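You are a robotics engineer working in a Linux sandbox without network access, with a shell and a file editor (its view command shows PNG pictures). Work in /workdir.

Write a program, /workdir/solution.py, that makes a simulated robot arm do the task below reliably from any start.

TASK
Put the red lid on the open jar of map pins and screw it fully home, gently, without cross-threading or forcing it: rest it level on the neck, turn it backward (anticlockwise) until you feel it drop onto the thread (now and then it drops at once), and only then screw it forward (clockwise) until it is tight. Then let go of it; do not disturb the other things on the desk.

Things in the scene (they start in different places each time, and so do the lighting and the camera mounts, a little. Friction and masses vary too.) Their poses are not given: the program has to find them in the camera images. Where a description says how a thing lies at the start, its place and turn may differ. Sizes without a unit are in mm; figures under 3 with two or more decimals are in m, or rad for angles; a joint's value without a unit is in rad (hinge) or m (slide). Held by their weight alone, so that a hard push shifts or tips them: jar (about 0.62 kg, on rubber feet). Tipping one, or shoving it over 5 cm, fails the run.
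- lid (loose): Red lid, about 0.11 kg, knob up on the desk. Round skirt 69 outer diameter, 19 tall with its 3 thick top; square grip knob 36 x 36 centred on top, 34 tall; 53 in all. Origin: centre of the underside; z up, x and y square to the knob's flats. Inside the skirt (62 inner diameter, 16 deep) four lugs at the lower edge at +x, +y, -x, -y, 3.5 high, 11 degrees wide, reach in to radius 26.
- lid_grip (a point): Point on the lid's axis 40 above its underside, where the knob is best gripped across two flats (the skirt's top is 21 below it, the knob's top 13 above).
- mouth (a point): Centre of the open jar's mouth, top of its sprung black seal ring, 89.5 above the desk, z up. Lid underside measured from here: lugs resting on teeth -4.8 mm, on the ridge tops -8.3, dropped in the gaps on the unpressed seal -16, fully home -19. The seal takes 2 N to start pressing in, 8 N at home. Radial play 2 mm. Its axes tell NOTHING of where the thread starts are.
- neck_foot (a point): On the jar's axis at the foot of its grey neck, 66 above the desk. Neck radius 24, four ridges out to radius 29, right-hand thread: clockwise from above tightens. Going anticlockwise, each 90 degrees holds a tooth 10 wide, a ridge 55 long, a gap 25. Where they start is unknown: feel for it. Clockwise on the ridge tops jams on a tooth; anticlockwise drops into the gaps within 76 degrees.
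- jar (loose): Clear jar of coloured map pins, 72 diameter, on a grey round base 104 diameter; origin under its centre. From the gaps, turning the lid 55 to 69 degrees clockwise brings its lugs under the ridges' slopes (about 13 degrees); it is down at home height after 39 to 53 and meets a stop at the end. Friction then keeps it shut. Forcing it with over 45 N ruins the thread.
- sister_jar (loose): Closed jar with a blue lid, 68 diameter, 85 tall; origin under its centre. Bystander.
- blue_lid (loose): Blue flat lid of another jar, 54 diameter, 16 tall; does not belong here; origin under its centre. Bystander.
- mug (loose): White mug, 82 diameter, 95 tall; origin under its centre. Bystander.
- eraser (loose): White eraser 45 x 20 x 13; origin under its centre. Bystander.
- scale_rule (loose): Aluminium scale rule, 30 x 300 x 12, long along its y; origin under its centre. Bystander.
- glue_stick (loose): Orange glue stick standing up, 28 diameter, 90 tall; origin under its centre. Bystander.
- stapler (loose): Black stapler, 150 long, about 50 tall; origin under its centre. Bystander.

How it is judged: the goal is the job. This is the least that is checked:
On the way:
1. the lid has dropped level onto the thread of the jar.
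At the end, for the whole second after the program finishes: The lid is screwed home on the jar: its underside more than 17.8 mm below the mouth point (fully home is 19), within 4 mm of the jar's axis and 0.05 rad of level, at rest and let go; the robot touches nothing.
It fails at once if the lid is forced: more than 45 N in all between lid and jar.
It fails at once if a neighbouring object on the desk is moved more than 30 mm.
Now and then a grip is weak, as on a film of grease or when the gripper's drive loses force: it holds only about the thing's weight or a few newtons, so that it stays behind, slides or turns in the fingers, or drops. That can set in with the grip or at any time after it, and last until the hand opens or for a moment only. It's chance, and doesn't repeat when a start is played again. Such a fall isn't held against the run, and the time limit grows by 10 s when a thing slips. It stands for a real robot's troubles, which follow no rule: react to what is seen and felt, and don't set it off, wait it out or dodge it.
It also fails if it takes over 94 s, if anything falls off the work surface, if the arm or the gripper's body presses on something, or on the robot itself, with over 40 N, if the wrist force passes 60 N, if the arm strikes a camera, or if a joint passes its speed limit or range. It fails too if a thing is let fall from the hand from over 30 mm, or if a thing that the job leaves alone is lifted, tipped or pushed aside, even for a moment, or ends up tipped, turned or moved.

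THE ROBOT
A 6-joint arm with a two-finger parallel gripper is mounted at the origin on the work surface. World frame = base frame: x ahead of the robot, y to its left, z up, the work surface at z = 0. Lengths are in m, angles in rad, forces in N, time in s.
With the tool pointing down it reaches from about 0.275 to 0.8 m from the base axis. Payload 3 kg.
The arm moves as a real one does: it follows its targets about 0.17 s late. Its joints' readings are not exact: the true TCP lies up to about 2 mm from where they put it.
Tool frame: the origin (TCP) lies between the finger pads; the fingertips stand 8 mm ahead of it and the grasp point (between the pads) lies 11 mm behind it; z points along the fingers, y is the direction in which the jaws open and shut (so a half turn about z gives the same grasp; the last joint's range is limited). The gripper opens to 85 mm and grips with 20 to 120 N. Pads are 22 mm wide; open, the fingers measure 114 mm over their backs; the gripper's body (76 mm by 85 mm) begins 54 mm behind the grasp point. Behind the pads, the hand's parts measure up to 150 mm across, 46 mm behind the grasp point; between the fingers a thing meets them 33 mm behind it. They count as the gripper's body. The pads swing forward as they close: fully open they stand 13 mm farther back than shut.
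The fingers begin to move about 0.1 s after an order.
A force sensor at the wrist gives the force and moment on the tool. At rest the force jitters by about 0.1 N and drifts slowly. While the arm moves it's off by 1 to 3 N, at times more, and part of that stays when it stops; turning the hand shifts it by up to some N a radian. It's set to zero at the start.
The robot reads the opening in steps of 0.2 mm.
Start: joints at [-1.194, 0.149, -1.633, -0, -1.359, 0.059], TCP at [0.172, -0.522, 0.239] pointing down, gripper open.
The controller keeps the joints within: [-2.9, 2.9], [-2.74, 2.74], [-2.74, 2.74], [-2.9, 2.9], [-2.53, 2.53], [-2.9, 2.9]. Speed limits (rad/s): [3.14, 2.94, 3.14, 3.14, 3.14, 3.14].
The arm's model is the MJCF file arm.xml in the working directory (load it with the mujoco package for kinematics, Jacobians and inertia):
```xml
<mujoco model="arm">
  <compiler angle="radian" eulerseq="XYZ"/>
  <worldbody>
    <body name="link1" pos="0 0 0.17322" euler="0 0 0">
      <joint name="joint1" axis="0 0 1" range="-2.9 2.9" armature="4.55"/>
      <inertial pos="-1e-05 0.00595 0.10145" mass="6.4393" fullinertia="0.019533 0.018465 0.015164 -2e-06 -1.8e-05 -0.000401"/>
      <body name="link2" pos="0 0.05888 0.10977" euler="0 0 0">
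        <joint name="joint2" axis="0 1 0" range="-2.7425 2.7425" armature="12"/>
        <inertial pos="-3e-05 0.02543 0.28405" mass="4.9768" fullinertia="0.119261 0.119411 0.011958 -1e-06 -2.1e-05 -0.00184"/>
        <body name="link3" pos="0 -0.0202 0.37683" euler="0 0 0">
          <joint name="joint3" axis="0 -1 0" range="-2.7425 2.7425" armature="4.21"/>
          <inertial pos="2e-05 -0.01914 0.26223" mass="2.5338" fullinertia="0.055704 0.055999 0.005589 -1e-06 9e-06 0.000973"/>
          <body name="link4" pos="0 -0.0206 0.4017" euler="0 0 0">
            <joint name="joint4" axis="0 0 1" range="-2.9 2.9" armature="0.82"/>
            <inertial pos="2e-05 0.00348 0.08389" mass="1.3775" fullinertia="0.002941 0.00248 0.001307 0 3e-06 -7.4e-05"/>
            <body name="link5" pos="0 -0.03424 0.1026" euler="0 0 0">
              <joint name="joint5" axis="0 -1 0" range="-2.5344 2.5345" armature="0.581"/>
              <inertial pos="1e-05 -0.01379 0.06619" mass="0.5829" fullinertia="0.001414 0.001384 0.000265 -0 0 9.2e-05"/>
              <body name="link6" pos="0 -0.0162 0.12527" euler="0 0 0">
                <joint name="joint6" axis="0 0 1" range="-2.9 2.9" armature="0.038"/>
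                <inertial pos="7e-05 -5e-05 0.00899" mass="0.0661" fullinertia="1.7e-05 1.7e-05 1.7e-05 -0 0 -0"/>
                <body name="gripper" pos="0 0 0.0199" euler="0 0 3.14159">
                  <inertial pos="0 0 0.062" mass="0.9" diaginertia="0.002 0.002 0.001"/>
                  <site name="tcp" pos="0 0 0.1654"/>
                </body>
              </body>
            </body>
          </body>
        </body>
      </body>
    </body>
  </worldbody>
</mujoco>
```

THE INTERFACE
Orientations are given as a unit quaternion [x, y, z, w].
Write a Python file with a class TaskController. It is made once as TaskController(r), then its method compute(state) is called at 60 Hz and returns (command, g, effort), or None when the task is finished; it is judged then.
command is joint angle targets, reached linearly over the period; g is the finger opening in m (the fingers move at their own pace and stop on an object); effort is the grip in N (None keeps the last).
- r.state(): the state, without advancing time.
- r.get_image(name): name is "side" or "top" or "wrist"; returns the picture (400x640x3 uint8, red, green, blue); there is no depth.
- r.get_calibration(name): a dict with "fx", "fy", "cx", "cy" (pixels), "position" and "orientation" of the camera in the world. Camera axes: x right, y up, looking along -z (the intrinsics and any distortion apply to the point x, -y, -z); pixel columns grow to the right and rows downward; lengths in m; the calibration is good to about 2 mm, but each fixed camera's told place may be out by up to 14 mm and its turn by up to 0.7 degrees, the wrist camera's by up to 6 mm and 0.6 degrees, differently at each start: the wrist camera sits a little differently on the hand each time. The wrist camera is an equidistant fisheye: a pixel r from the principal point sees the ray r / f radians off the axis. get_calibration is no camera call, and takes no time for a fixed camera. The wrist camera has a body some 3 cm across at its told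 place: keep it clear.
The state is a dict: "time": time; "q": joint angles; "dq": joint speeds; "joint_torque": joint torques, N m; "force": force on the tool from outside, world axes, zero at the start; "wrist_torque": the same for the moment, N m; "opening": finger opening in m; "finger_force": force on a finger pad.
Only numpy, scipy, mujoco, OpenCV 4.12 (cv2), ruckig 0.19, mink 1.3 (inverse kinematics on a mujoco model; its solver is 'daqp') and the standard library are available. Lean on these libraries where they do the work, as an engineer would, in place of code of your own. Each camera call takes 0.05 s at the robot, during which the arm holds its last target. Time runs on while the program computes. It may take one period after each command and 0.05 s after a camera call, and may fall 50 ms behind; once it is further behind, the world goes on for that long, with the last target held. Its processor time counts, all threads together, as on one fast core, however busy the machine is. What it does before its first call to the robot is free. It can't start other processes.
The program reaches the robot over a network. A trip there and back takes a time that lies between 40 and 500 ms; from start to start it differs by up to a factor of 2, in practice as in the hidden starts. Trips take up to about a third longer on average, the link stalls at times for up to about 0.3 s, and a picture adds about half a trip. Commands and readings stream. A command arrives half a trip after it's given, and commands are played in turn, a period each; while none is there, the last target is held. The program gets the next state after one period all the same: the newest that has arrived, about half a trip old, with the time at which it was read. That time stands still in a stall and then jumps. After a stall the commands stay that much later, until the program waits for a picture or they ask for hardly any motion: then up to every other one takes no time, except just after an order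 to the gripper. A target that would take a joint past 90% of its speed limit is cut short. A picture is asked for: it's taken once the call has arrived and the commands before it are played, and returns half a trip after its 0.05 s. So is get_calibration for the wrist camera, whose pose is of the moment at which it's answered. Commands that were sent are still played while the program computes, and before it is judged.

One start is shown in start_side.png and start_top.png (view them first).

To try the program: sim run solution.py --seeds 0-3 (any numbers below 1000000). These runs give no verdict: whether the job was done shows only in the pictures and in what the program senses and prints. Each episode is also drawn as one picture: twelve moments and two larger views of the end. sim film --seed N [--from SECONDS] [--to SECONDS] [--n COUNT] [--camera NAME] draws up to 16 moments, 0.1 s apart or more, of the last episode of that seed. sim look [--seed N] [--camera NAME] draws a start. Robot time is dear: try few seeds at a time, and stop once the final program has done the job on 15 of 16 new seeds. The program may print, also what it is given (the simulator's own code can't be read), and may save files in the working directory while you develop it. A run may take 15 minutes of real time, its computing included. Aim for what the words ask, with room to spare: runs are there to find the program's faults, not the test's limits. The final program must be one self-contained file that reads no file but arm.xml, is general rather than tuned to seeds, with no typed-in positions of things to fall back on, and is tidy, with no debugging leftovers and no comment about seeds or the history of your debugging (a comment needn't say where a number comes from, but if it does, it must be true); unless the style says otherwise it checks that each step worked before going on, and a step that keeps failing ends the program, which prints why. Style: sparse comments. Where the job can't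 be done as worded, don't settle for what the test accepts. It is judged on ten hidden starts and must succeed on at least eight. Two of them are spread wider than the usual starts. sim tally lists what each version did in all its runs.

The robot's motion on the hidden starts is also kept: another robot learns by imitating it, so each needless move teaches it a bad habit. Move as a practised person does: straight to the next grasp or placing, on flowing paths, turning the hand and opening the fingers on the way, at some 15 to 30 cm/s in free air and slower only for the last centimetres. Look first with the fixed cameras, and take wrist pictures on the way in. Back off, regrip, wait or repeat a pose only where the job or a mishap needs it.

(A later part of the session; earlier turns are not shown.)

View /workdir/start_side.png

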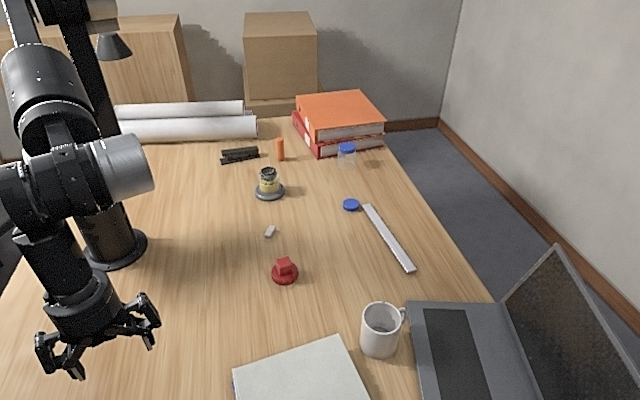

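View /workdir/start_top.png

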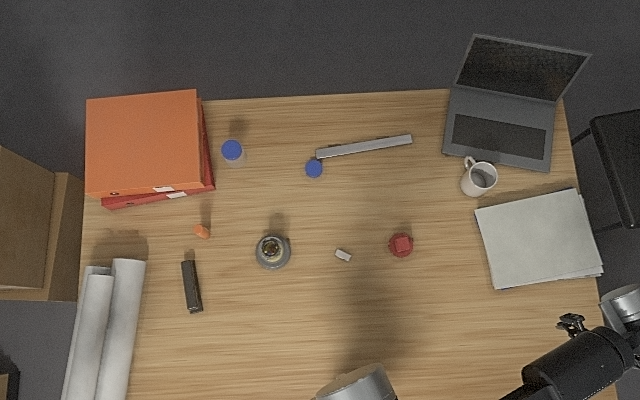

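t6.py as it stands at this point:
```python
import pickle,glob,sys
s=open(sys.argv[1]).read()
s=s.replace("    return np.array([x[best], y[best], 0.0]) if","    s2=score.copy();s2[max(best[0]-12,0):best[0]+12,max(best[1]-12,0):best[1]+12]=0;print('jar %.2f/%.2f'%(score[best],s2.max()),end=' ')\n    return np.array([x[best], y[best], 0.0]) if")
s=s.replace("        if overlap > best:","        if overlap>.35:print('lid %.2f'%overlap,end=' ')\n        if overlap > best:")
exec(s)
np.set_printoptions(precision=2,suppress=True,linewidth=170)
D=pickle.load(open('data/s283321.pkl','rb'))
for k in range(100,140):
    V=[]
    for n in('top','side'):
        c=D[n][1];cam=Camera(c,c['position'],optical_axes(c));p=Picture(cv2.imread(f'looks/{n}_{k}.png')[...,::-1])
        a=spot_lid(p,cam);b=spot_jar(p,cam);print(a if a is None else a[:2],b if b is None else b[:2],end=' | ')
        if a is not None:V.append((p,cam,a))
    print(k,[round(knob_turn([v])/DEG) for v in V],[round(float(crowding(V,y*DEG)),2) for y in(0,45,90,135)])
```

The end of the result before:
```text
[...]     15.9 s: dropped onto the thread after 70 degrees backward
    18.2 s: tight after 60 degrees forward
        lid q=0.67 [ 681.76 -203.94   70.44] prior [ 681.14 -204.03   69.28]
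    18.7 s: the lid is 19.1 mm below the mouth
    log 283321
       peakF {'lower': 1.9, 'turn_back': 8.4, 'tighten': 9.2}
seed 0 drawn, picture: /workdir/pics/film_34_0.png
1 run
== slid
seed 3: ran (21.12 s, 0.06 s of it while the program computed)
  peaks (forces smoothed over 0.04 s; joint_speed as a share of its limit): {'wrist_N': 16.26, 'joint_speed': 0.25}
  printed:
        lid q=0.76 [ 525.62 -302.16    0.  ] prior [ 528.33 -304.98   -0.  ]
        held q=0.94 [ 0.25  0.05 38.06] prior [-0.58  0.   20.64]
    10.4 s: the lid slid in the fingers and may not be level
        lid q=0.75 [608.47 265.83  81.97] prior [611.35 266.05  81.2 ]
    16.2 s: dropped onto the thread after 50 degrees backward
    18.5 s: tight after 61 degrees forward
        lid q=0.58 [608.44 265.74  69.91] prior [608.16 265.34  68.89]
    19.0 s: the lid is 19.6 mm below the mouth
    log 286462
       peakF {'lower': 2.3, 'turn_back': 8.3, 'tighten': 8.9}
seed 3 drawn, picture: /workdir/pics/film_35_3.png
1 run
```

```bash
cd /workdir; cat solution.py; awk 'length>120{print FILENAME":"NR}' solution.py; python t6.py solution.py | awk -F'|' '{print $1}' | grep -c None
```

```text
"""Put the red lid on the jar: rest it on the neck, back it off until it drops, screw it home."""
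from collections import deque, namedtuple

import cv2
import mink
import mujoco
import numpy as np
import ruckig
from scipy.interpolate import BSpline
from scipy.ndimage import map_coordinates
from scipy.optimize import least_squares
from scipy.spatial.transform import Rotation

cv2.setNumThreads(1)

DT = 1 / 60
DEG = np.pi / 180
UP = np.array([0.0, 0.0, 1.0])
FLAT = np.array([1.0, 1.0, 0.0])

SKIRT_R, SKIRT_H, KNOB_W, LID_H = 0.0345, 0.019, 0.036, 0.053
SKIRT_EDGE, KNOB_EDGE = 0.0338, 0.0151  # where their rounded edges appear in pictures
BASE_R, NECK_R, MOUTH_Z = 0.052, 0.024, 0.0895
# Depths of the lid's underside below the mouth.
ON_TEETH, ON_RIDGES, IN_GAPS, HOME = 0.0048, 0.0083, 0.016, 0.019
ENTERED, DROPPED = 0.003, 0.014

GRIP_Z = 0.029  # TCP above the lid's underside
LOOK_Z = 0.115
CARRY_Z = MOUTH_Z + GRIP_Z + 0.04
FULL_OPEN, PART_OPEN = 0.085, 0.062
GRIP_FORCE = 40.0
LID_WEIGHT = 1.1
TOUCH, PRESS, SEAL_PRESS = 2.8, 8.0, 9.0
FIRM_PRESS = 24.0  # the most that meeting the jar at an unexpected height may cost
STOP_STEP, TOOTH_STEP, STOP_TORQUE = 0.055, 0.09, 0.14
TRAVEL_SPEED, NEAR_SPEED, TOUCH_SPEED = 0.28, 0.15, 0.01
BACK_RATE, SCREW_RATE, SNUG_RATE = 25 * DEG, 45 * DEG, 12 * DEG
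FOREARM, JOINT_STIFFNESS = 0.4, 6000.0
ATTEMPTS = 5


class Failure(Exception):
    """Ends the job."""


class Mishap(Exception):
    """Calls for a new grasp."""


def wrap(angle, period=2 * np.pi):
    return (angle + period / 2) % period - period / 2


def heading(angle):
    return np.stack([np.cos(angle), np.sin(angle), np.zeros_like(angle)], axis=-1)


def bearing(vector):
    return np.arctan2(vector[1], vector[0])


def apart(a, b):
    return np.hypot(a[0] - b[0], a[1] - b[1])


def hand_axes(yaw):
    return np.column_stack([heading(yaw), heading(yaw - np.pi / 2), -UP])


CIRCLE = heading(np.linspace(0, 2 * np.pi, 72, endpoint=False))


# ---------------------------------------------------------------- vision

def optical_axes(calibration):
    return Rotation.from_quat(calibration["orientation"]).as_matrix() * [1, -1, -1]


class Camera:
    def __init__(self, lens, position, axes, fisheye=False):
        self.focal = np.array([lens["fx"], lens["fy"]])
        self.centre = np.array([lens["cx"], lens["cy"]])
        self.position, self.axes, self.fisheye = np.asarray(position), axes, fisheye

    def project(self, points):
        p = (points - self.position) @ self.axes
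        if self.fisheye:
            r = np.hypot(p[..., :1], p[..., 1:2]) + 1e-12
            return self.centre + self.focal * p[..., :2] * np.arctan2(r, p[..., 2:]) / r
        return self.centre + self.focal * p[..., :2] / np.maximum(p[..., 2:], 1e-3)

    def on_plane(self, pixel, z):
        u = (pixel - self.centre) / self.focal
        r = np.linalg.norm(u) + 1e-12
        ray = self.axes @ (np.r_[u * np.sin(r) / r, np.cos(r)] if self.fisheye else np.r_[u, 1])
        return self.position + ray * (z - self.position[2]) / ray[2]


class Picture:
    """Colour channels relative to the desk's wood, which takes out the lighting."""

    def __init__(self, image):
        some = image[::6, ::6].reshape(-1, 3).astype(np.float32)
        warm = (some[:, 0] > 1.25 * some[:, 2]) & (some[:, 0] < 1.7 * some[:, 1]) & (some[:, 0] > 50)
        wood = np.median(some[warm] if warm.any() else some, axis=0) + 0.1
        smooth = cv2.GaussianBlur(image.astype(np.float32), (0, 0), 0.7)
        r, g, b = (plane / level for plane, level in zip(cv2.split(smooth), wood))
        self.red = (r - g) / (r + 0.3)
        self.grey = (b - r) / (b + 0.3)
        self.dark = -g
        self.shade = r
        self.lid_coloured = (self.red > 0.15) & (b > 0.95 * g)
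        self.desk_coloured = (np.abs(self.red) < 0.1) & (np.abs(self.grey) < 0.11)


def sample(channel, pixels):
    return map_coordinates(channel, [pixels[..., 1], pixels[..., 0]], np.float32, order=1, mode="nearest")


def within_reach(x, y):
    return (x > 0.1) & (np.hypot(x, y) > 0.26) & (np.hypot(x, y) < 0.84)


def spot_lid(picture, camera, jar=None):
    """Place of the red blob that best matches an upright lid, on the desk or on the given jar."""
    count, labels, stats, centres = cv2.connectedComponentsWithStats(picture.lid_coloured.astype(np.uint8))
    shape = np.vstack([CIRCLE * SKIRT_R, CIRCLE * SKIRT_R + UP * SKIRT_H, CIRCLE * KNOB_W / 2 + UP * LID_H])
    middle = 0.022
    best, place = 0.5, None
    for i in range(1, count):
        area = stats[i, cv2.CC_STAT_AREA]
        if area < 80:
            continue
        low, high = (camera.on_plane(centres[i], z + middle) - UP * middle for z in (0, MOUTH_Z - ON_RIDGES))
        guess = high if jar is not None and apart(high, jar) < 0.025 else low
        if not within_reach(*guess[:2]):
            continue
        hull = cv2.convexHull(np.round(camera.project(shape + guess)).astype(np.int32))
        drawn = cv2.fillConvexPoly(np.zeros(labels.shape, np.uint8), hull, 1) > 0
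        shared = np.count_nonzero(labels[drawn] == i)
        overlap = shared / (np.count_nonzero(drawn) + area - shared)
        if overlap > best:
            best, place = overlap, guess
    return place


def spot_jar(picture, camera, near=None):
    """Place of a grey disc of the base's size, with desk all round it and a dark ring above."""
    cell = 0.004
    first, last = ((0.05, -0.7), (0.9, 0.7)) if near is None else (near - 0.13, near + 0.13)
    x, y = np.mgrid[first[0]:last[0]:cell, first[1]:last[1]:cell]
    low, high = (camera.project(np.dstack([x, y, np.full_like(x, z)])).astype(np.float32) for z in (0.008, MOUTH_Z))
    u, v = np.mgrid[-17:18, -17:18] * cell
    radius = np.hypot(u, v)

    def share(mask, pixels, inner, outer):
        plan = cv2.remap(mask.astype(np.float32), pixels, None, cv2.INTER_LINEAR)
        halves = [((radius >= inner) & (radius <= outer) & (side >= 0)).astype(np.float32) for side in (u, -u, v, -v)]
        return np.min([cv2.filter2D(plan, -1, half / half.sum(), borderType=cv2.BORDER_CONSTANT)
                       for half in halves], axis=0)

    black = np.clip(1.6 * (1 + picture.dark), 0, 1) * (picture.grey < 0.42)
    score = (share(picture.grey > 0.09, low, 0.039, 0.050) * share(picture.desk_coloured, low, 0.056, 0.068)
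             * share(black, high, 0.016, 0.026) * within_reach(x, y))
    best = np.unravel_index(score.argmax(), score.shape)
    return np.array([x[best], y[best], 0.0]) if score[best] > 0.12 else None


def knob_turn(views):
    """Yaw of the knob's flats, from (picture, camera, lid place) views of its square top."""
    turns = np.arange(0, 90) * DEG
    sides = turns[:, None, None] + np.arange(4)[:, None] * np.pi / 2
    outward = heading(sides)
    edges = outward * KNOB_W / 2 + heading(sides + np.pi / 2) * np.linspace(-0.015, 0.015, 15)[:, None]
    score = 0
    for picture, camera, lid in views:
        across = [sample(picture.shade, camera.project(lid + UP * LID_H + edges + outward * shift)).mean(axis=2)
                  for shift in np.linspace(-0.0025, 0.0025, 6)]
        score = score + np.sqrt(np.abs(np.diff(across, axis=0)).max(axis=0)).sum(axis=1)
    return turns[np.argmax(score)]


def crowding(views, yaw):
    """Share of the room that the knuckles need at the lid in which no view sees bare desk."""
    span = np.linspace(0.05, 0.085, 6)
    room = np.array([heading(yaw) * x + heading(yaw + np.pi / 2) * y + UP * z
                     for x in (-0.025, 0, 0.025) for y in np.r_[span, -span] for z in (0.06, 0.08)])
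    return np.min([1 - sample(picture.desk_coloured | picture.lid_coloured, camera.project(lid + room))
                   for picture, camera, lid in views], axis=0).mean()


# Points on a body's outline, with their outward and tangent directions; the channel falls going outward.
Outline = namedtuple("Outline", "body points outward along channel contrast")
Edges = namedtuple("Edges", "body points hand pixels normals")


class WristVision:
    """Fits the camera's mount and the places of things together to edges in the wrist pictures."""

    def __init__(self, calibration, hand):
        self.lens = calibration
        self.mount = hand[1].T @ (calibration["position"] - hand[0]), hand[1].T @ optical_axes(calibration)
        self.value, self.prior, self.edges = {"pads": np.zeros(3)}, {}, []
        self.expect("shift", np.zeros(3), 0.004)
        self.expect("tilt", np.zeros(3), 0.004)

    def expect(self, name, value, spread):
        self.value[name] = np.array(value)
        self.prior[name] = np.array(value), np.array(spread)
        self.edges = [e for e in self.edges if e.body != name]

    def camera(self, hand=None):
        origin, axes = hand or (np.zeros(3), np.eye(3))
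        return Camera(self.lens, origin + axes @ (self.mount[0] + self.value["shift"]),
                      axes @ cv2.Rodrigues(self.value["tilt"])[0] @ self.mount[1], fisheye=True)

    def cylinder(self, body, hand, radius, bottom, top, channel, contrast, arc=CIRCLE):
        facing = arc @ (self.camera(hand).position - self.value[body]) > radius
        points = arc * radius + np.where(facing, bottom, top)[:, None] * UP
        return Outline(body, points, arc, np.cross(UP, arc), channel, contrast)

    def find_edges(self, outline, hand, window):
        camera, points = self.camera(hand), outline.points + self.value[outline.body]
        pixels = camera.project(points)
        normals = (camera.project(points + 1e-4 * outline.along) - pixels)[:, ::-1] * [1, -1]
        side = np.sum(normals * (camera.project(points + 1e-4 * outline.outward) - pixels), axis=1)
        normals *= (np.sign(side) / np.linalg.norm(normals, axis=1))[:, None]
        steps = np.arange(-window - 1.5, window + 1.6, 0.5)
        profile = sample(outline.channel, pixels[:, None] + steps[:, None] * normals[:, None])
        fall = profile[:, :-4] - profile[:, 4:]
        k = fall[:, 1:-1].argmax(axis=1) + 1
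        before, peak, after = (fall[np.arange(len(k)), k + i] for i in (-1, 0, 1))
        shift = steps[k + 2] + 0.25 * (before - after) / np.minimum(before - 2 * peak + after, -1e-9)
        good = (peak > outline.contrast) & (peak >= before) & (peak >= after)
        return Edges(outline.body, outline.points[good], hand, (pixels + shift[:, None] * normals)[good], normals[good])

    def misfit(self, edges):
        pixels = self.camera(edges.hand).project(edges.points + self.value[edges.body])
        return np.sum((pixels - edges.pixels) * edges.normals, axis=1)

    def adjust(self, names, edges):
        def residuals(x):
            self.value.update(zip(names, x.reshape(-1, 3) / 1000))
            priors = [(self.value[name] - self.prior[name][0]) / self.prior[name][1] for name in names]
            return np.concatenate([self.misfit(e) for e in edges] + priors)

        start = 1000 * np.concatenate([self.value[name] for name in names])
        residuals(least_squares(residuals, start, loss="soft_l1", f_scale=0.6, ftol=1e-3, max_nfev=15).x)

    def lock_on(self, name, outlines, hand, windows):
        """Move one thing onto its edges; return the share of its outline that then fits."""
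        for window in windows:
            sought = outlines()
            found = [self.find_edges(outline, hand, window) for outline in sought]
            self.adjust([name], found)
        fitting = sum(np.count_nonzero(np.abs(self.misfit(e)) < 1.2) for e in found)
        return fitting / sum(len(outline.points) for outline in sought), found

    def see_pads(self, picture):
        """Calibrate the mount on the tips of the fully open pads."""
        half, gap, tip = 0.00975, FULL_OPEN / 2 - 0.0002, -0.0061  # as the pads appear in pictures
        x, y, z = np.eye(3)
        lines = [line for s in (-1, 1) for line in (
            ([-0.007, s * gap, tip], [0.007, s * gap, tip], z, x),
            ([-half, s * gap, tip - 0.003], [-half, s * gap, tip - 0.017], -x, z),
            ([half, s * (gap + 0.002), tip], [half, s * (gap + 0.0045), tip], x, y))]
        starts, ends, outward, along = map(np.array, zip(*lines))
        pads = Outline("pads", np.linspace(starts, ends, 12).reshape(-1, 3), np.tile(outward, (12, 1)),
                       np.tile(along, (12, 1)), picture.dark, 0.08)
        quality, found = self.lock_on("shift", lambda: [pads], None, (18, 8, 3, 2))
        if quality > 0.6:
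            self.edges += found
        else:
            self.value["shift"] = np.zeros(3)
        return quality > 0.6

    def see_lid(self, picture, hand, guess, height_spread=0.0003):
        self.expect("lid", guess, [0.03, 0.03, height_spread])
        quality, _ = self.lock_on(
            "lid", lambda: [self.cylinder("lid", hand, SKIRT_EDGE, 0, SKIRT_H, picture.red, 0.06)], hand, (9, 4, 2))
        return self.value["lid"].copy() if quality > 0.4 else None

    def see_held(self, picture, guess):
        """The held lid's underside in the tool frame, from the knob's far edge and the skirt's near half."""
        self.expect("held", guess, [0.0015, 0.001, 0.008])
        ends = np.array([[-KNOB_EDGE, y, -LID_H] for y in (-0.012, 0.007)])
        knob = Outline("held", np.linspace(*ends, 14), np.tile([-1, 0, 0], (14, 1)), np.tile([0, 1, 0], (14, 1)),
                       picture.red, 0.04)
        near_half = CIRCLE[CIRCLE[:, 0] > 0]

        def outlines():
            return [knob, self.cylinder("held", None, SKIRT_EDGE, 0, -SKIRT_H, picture.red, 0.04, near_half)]

        quality, _ = self.lock_on("held", outlines, None, (30, 8, 3, 2))
        return self.value["held"].copy() if quality > 0.6 else None

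    def see_jar(self, picture, hand, guess):
        self.expect("jar", guess, [0.03, 0.03, 0.0005])

        def base():
            return [self.cylinder("jar", hand, BASE_R - 0.0002, 0.001, 0.008, picture.grey, 0.04)]

        def base_and_seal():
            return base() + [self.cylinder("jar", hand, NECK_R, MOUTH_Z - 0.003, MOUTH_Z, picture.dark, 0.03)]

        self.lock_on("jar", base, hand, (10, 4))
        quality, found = self.lock_on("jar", base_and_seal, hand, (2.5, 2))
        if quality < 0.45:
            return None
        self.adjust(["shift", "tilt", "jar"], self.edges + found)
        return self.value["jar"] * FLAT


# ---------------------------------------------------------------- motion

class Arm:
    """Kinematics; a pose is (x, y, z, yaw) with the hand pointing down."""

    def __init__(self):
        model = mujoco.MjModel.from_xml_path("arm.xml")
        self.configuration = mink.Configuration(model)
        self.task = mink.FrameTask("tcp", "site", position_cost=1.0, orientation_cost=0.3)
        self.limits = [mink.ConfigurationLimit(model)]

    def forward(self, q):
        self.configuration.update(q)
        tcp = self.configuration.get_transform_frame_to_world("tcp", "site")
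        return tcp.translation().copy(), tcp.rotation().as_matrix()

    def inverse(self, pose, q):
        self.configuration.update(q)
< truncated lines 333-495 >
...""How far the hand yields upward, in m/N."""
        return (self.pose[0] ** 2 + self.pose[1] ** 2 + FOREARM ** 2) / JOINT_STIFFNESS

    def bear_down(self):
        """One period of sinking until the lid rests under light pressure.

        Force feedback comes too late for hard contacts, so the force is set by how far the target may lead the hand.
        """
        depth, z, light = self.depth(), self.hand[0][2], PRESS * self.give()
        self.touching = self.press() > TOUCH - 0.5 * self.touching
        if self.touching and depth < DROPPED:
            lead = light
            self.pose[2] = max(self.pose[2], z - 1.5 * light)
        else:
            free = min((level - depth for level in (ON_TEETH, ON_RIDGES, HOME) if level > depth - 0.0005), default=0.001)
            lead = min(light + max(free - 0.0002, 0), FIRM_PRESS * self.give() if depth < DROPPED else HOME - IN_GAPS)
        self.pose[2] -= np.clip(self.pose[2] - (z - lead), 0, 2 * TOUCH_SPEED * DT)

    def turn_to(self, yaw):
        """Turn about the lid's axis."""
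        self.pose[:3] += (hand_axes(self.pose[3]) - hand_axes(yaw)) @ self.held
        self.pose[3] = yaw

    def turn(self, rate):
        self.rate += np.clip(rate - self.rate, -5 * DT, 5 * DT)
        # Never run far ahead of the readings, which stand still when the link stalls.
        if abs(self.pose[3] - self.yaw()) < max(0.45 * abs(self.rate), 3 * DEG) or abs(self.rate) > abs(rate):
            self.turn_to(self.pose[3] + self.rate * DT)

    # Steps

    def survey(self):
        """Find the lid and the jar with the fixed cameras; return the views that show the lid."""
        seen = [self.fixed_view(name) for name in ("top", "side")]
        self.eye = WristVision(self.robot.get_calibration("wrist"), self.hand)
        views = [(*view, lid) for view in seen if (lid := spot_lid(*view)) is not None]
        self.jar = next((jar for view in seen if (jar := spot_jar(*view)) is not None), None)
        if not views or self.jar is None:
            raise Failure("the fixed cameras do not show both the red lid and the open jar")
        return views

    def approach(self, views):
        """Go above the lid and look at it; return the yaw to grasp it with."""
        self.lid = views[0][2]
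        yaw = grasp_yaw(knob_turn(views), self.pose[3], self.lid, self.jar, views)
        above = np.r_[self.lid + UP * LOOK_Z, yaw]
        self.opening = FULL_OPEN
        rise = [np.r_[self.pose[:2], above[2], self.pose[3]]] if self.pose[2] < above[2] else []
        yield from self.move(rise + [above], TRAVEL_SPEED)
        return (yield from self.look_at_lid())

    def look_at_lid(self):
        for _ in range(3):
            yield from self.wait(1.5, lambda: self.state["opening"] > FULL_OPEN - 0.0005)
            yield from self.settle(0.003)
            picture = self.wrist_picture()
            if not self.eye.edges:
                self.eye.see_pads(picture)
            camera = self.eye.camera(self.hand)
            guess = spot_lid(picture, camera, self.jar)
            guess = self.lid if guess is None else guess
            lid = self.eye.see_lid(picture, self.hand, guess, 0.01 if guess[2] > LID_H else 0.0001)
            if lid is not None:
                self.lid = lid
                for level in (ON_TEETH, ON_RIDGES):
                    if self.lid_on_neck() and abs(MOUTH_Z - level - lid[2]) < 0.0017:
                        self.lid[2] = MOUTH_Z - level
                near = self.pose[3]
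                wrist = (near if self.gap_yaw is None else self.gap_yaw) - bearing(lid)
                if self.lid_on_neck() and not -62 * DEG < wrist < 58 * DEG:  # no room left to screw
                    quarter = np.sign(wrist) * np.pi / 2
                    near -= quarter
                    self.gap_yaw = None if self.gap_yaw is None else self.gap_yaw - quarter
                return near + wrap(knob_turn([(picture, camera, lid)]) - near, np.pi / 2)
            yield from self.wait(0.3)
        raise Failure("the wrist camera does not show the lid upright")

    def grasp(self, yaw):
        grip = np.r_[self.lid + UP * GRIP_Z, yaw]
        lined_up = np.r_[grip[:2], 0.3 * grip[2] + 0.7 * self.pose[2], yaw]
        self.opening = PART_OPEN
        yield from self.move([lined_up, (lined_up + grip) / 2, grip], NEAR_SPEED)
        yield from self.wait(0.6, lambda: np.linalg.norm(self.hand[0] - grip[:3]) < 0.003)
        self.unloaded = self.load(6) - [LID_WEIGHT, 0]
        self.opening = 0.0
        yield from self.wait(1.2, lambda: self.state["opening"] < KNOB_W + 0.0005)
        yield from self.wait(0.3, lambda: min(self.squeeze) > GRIP_FORCE / 2)
        self.grip_width = self.state["opening"]
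        self.held = self.hand[1].T @ (self.lid - self.hand[0]) * [1, 0, 1]
        if abs(self.grip_width - KNOB_W) > 0.003:
            raise Mishap("the fingers did not close on the knob's flats")
        self.check_grip(supported=True)

    def start_thread(self):
        if self.lid_on_neck() and (yield from self.turn_back()):
            return
        self.gap_yaw = None
        for _ in range(3):
            yield from self.carry()
            slid = yield from self.line_up()
            weakened = yield from self.lower()
            if slid or weakened or self.depth() < -0.002:
                raise Mishap("the lid slid in the fingers and may not be level")
            if self.depth() < ENTERED:
                self.say("the lid caught on the rim")
            elif (yield from self.turn_back()):
                return
        yield from self.carry()
        yield from self.set_down()
        yield from self.open_fingers(FULL_OPEN)
        raise Failure("the lid does not go onto the thread")

    def carry(self):
        """Stop just short of the jar, where the lid does not yet hide it from the camera."""
        start = self.pose
        yaw = placing_yaw(start[3], self.lid, self.jar)
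        way = yaw + np.clip(wrap(bearing(self.jar - self.lid) - yaw), -45 * DEG, 45 * DEG)
        lifted = np.r_[start[:2], CARRY_Z, start[3]]
        short = np.r_[self.jar - 0.068 * heading(way) + UP * CARRY_Z, yaw]
        level = lifted + (short - lifted) * 0.12 / max(apart(short, lifted), 0.13)
        yield from self.move([0.8 * start + 0.2 * lifted, lifted, level, short], TRAVEL_SPEED, carrying=True)

    def line_up(self):
        """Locate the jar and the held lid in one picture; return whether the lid has slid."""
        for _ in range(3):
            yield from self.settle(0.0012)
            picture = self.wrist_picture()
            self.check_grip()
            guess = spot_jar(picture, self.eye.camera(self.hand), self.jar)
            jar = self.eye.see_jar(picture, self.hand, self.jar if guess is None else guess)
            if jar is not None:
                break
            yield from self.move([self.pose + np.r_[0.015 * UP - 0.02 * heading(self.pose[3]), 0]], NEAR_SPEED)
        else:
            raise Mishap("the wrist camera does not show the jar")
        self.jar = jar
        held = self.eye.see_held(picture, self.held)
        if held is None:
            raise Mishap("the lid hangs crooked in the fingers")
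        slid = abs(held[2] - self.held[2]) > 0.0025 or apart(held, self.held) > 0.002
        if not slid:
            camera = self.eye.camera()
            held = camera.on_plane(camera.project(held), self.held[2])
        self.held = held
        return slid

    def lower(self):
        """Bring the lid down until it rests on the neck; return whether the grip weakened on the way."""
        yaw = self.pose[3]
        mouth = self.jar + UP * MOUTH_Z - hand_axes(yaw) @ self.held
        height = self.pose[2] - mouth[2]
        speed = 0.04
        yield from self.move([np.r_[mouth + UP * height * share, yaw] for share in (0.95, 0.55)],
                             NEAR_SPEED, speed, carrying=True)
        self.unloaded = self.load(12)
        for _ in range(round(4 / DT)):
            self.check_grip()
            if self.weak() or self.press() > TOUCH + 1:  # the lid may hang lower than it was seen to
                self.pose[2] = self.hand[0][2]
                break
            height = self.pose[2] - mouth[2]
            if height < 0:
                break
            if height > 0.002 or apart(self.hand[0], mouth) < 0.001:
                self.pose[2] -= min(speed, TOUCH_SPEED + 1.6 * height) * DT
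            yield
        if self.press() < TOUCH:
            self.unloaded = self.load(12)
        self.touching = weakened = False
        for _ in range(round(14 / DT)):
            self.check_grip()
            weakened |= self.weak()
            self.bear_down()
            if self.touching:
                return weakened
            if self.depth() > HOME + 0.008:
                break
            yield
        raise Mishap("no contact was felt with the jar")

    def turn_back(self):
        """Turn anticlockwise under light pressure; return whether the lugs dropped into the gaps."""
        if self.gap_yaw is not None and self.depth() > DROPPED:
            return True
        start = self.pose[3]
        last_on_teeth = -np.inf
        recent = deque(maxlen=50)
        self.rate = 0.0
        for _ in range(round(14 / DT)):
            self.check_grip(supported=True)
            self.bear_down()
            depth, yaw = self.depth(), self.pose[3]
            recent.append(self.load(5)[1])
            if depth > HOME + 0.002 or (self.press() > TOUCH + 1.5 and ON_RIDGES + 0.0018 < depth < DROPPED):
                raise Mishap("the lid has shifted in the fingers")
            if self.touching and depth > DROPPED:
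                self.gap_yaw = yaw
                self.say(f"dropped onto the thread after {(yaw - start) / DEG:.0f} degrees backward")
                return True
            if self.rate > 0 and np.median(recent) - recent[-1] > TOOTH_STEP:
                raise Mishap("the lid will turn no further back")
            if yaw - start > 100 * DEG:
                break
            if self.touching and depth < (ON_TEETH + ON_RIDGES) / 2 and yaw - start < 32 * DEG:
                last_on_teeth = yaw
            past_teeth = yaw - last_on_teeth  # no gap can come soon after a tooth
            if self.touching:
                self.turn(SCREW_RATE if 0 < past_teeth < 35 * DEG else BACK_RATE)
            else:
                self.turn(BACK_RATE if past_teeth < 30 * DEG and depth < ON_RIDGES + 0.001 else 0.0)
            yield
        self.say("the lid did not drop onto the thread")
        return False

    def tighten(self):
        """Press the seal in and turn clockwise; return whether the torque stepped up at the thread's stop."""
        start = self.yaw()
        recent = deque(maxlen=50)
        self.rate = 0.0
        for _ in range(round(10 / DT)):
            self.check_grip(supported=True)
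            if self.depth() > HOME + 0.0025:
                raise Mishap("the lid has shifted in the fingers")
            if self.pose[2] > self.hand[0][2] - FIRM_PRESS * self.give():
                self.pose[2] -= np.clip(0.0003 * (SEAL_PRESS - self.press()), 0, 0.002) * DT
            turned, torque = self.gap_yaw - self.yaw(), self.load(5)[1]
            if start - self.yaw() > 1.5 * DEG:
                recent.append(torque)
            if len(recent) > 20:
                blocked = torque - np.median(recent) > STOP_STEP
            else:
                blocked = torque - self.unloaded[1] > STOP_TORQUE
            if blocked and turned > 52 * DEG:
                self.turn_to(0.7 * self.pose[3] + 0.3 * self.yaw())
                self.say(f"tight after {turned / DEG:.0f} degrees forward")
                return True
            if turned > 90 * DEG:  # longer than the thread, so the jar is turning along
                break
            to_go = 54 * DEG - (self.gap_yaw - self.pose[3])
            # Without pressure from above, the thread's slope would drag the jar round.
            self.turn(-np.clip(SNUG_RATE + 4 * to_go, SNUG_RATE, SCREW_RATE) if self.press() > TOUCH + 1 else 0.0)
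            yield
        self.say("the thread's stop was not felt")
        return False

    def let_go(self, felt_stop):
        """Open, check that the thread holds the lid down against the sprung seal, and lift clear."""
        yield from self.wait(0.1)
        yield from self.open_fingers(PART_OPEN)
        lid = self.eye.see_lid(self.wrist_picture(), self.hand, self.hand[0] + self.hand[1] @ self.held, 0.01)
        depth = self.depth() if lid is None else MOUTH_Z - lid[2]
        if depth < HOME - (0.0012 if felt_stop else 0.0006):
            self.gap_yaw = self.yaw() + 20 * DEG  # at best the lugs are at the start of the slopes
            raise Mishap("the lid did not stay down")
        self.say(f"the lid is {1000 * depth:.1f} mm below the mouth" + (" by feel alone" if lid is None else ""))
        yield from self.move([self.pose + [0, 0, 0.06, 0]], NEAR_SPEED)

    def recover(self):
        """Leave the lid resting on something, find it again and return the yaw to grasp it with."""
        if not self.empty():
            underside = self.hand[0] + self.hand[1] @ self.held
            if apart(underside, self.jar) < 0.012 and (underside[2] < MOUTH_Z or self.press() > TOUCH):
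                self.lid = underside
            elif underside[2] > self.lid[2] + 0.005:
                yield from self.set_down()
            yield from self.open_fingers(FULL_OPEN)
            yield from self.move([self.pose + [0, 0, 0.02, 0]], NEAR_SPEED)
            return (yield from self.look_at_lid())
        self.gap_yaw = None
        self.opening = FULL_OPEN
        clear = CARRY_Z if apart(self.pose, self.jar) < 0.1 else LOOK_Z
        if self.pose[2] < clear - 0.01:
            yield from self.move([np.r_[self.pose[:2], clear, self.pose[3]]], NEAR_SPEED)
        yield from self.open_fingers(FULL_OPEN)
        for _ in range(2):
            yield from self.settle(0.003)
            for name in ("wrist", "top", "side"):
                view = (self.wrist_picture(), self.eye.camera(self.hand)) if name == "wrist" else self.fixed_view(name)
                lid = spot_lid(*view, self.jar)
                if lid is not None:
                    return (yield from self.approach([(*view, lid)]))
            yield from self.move([self.pose + [0, 0, 0.08, 0]], TRAVEL_SPEED)
        raise Failure("no camera shows the lid upright and within reach")

    def set_down(self):
        """Put the lid back where it was picked up."""
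        over = np.r_[self.lid[:2], self.pose[2:]]
        low = np.r_[self.lid + UP * (GRIP_Z + 0.025), self.pose[3]]
        yield from self.move([(self.pose + 3 * over) / 4, over, (over + low) / 2, low], TRAVEL_SPEED, carrying=True)
        self.unloaded = self.load(12)
        while self.press() < PRESS and self.pose[2] > self.lid[2] + GRIP_Z:
            self.pose[2] -= 1.5 * TOUCH_SPEED * DT
            yield
solution.py:509
0
```

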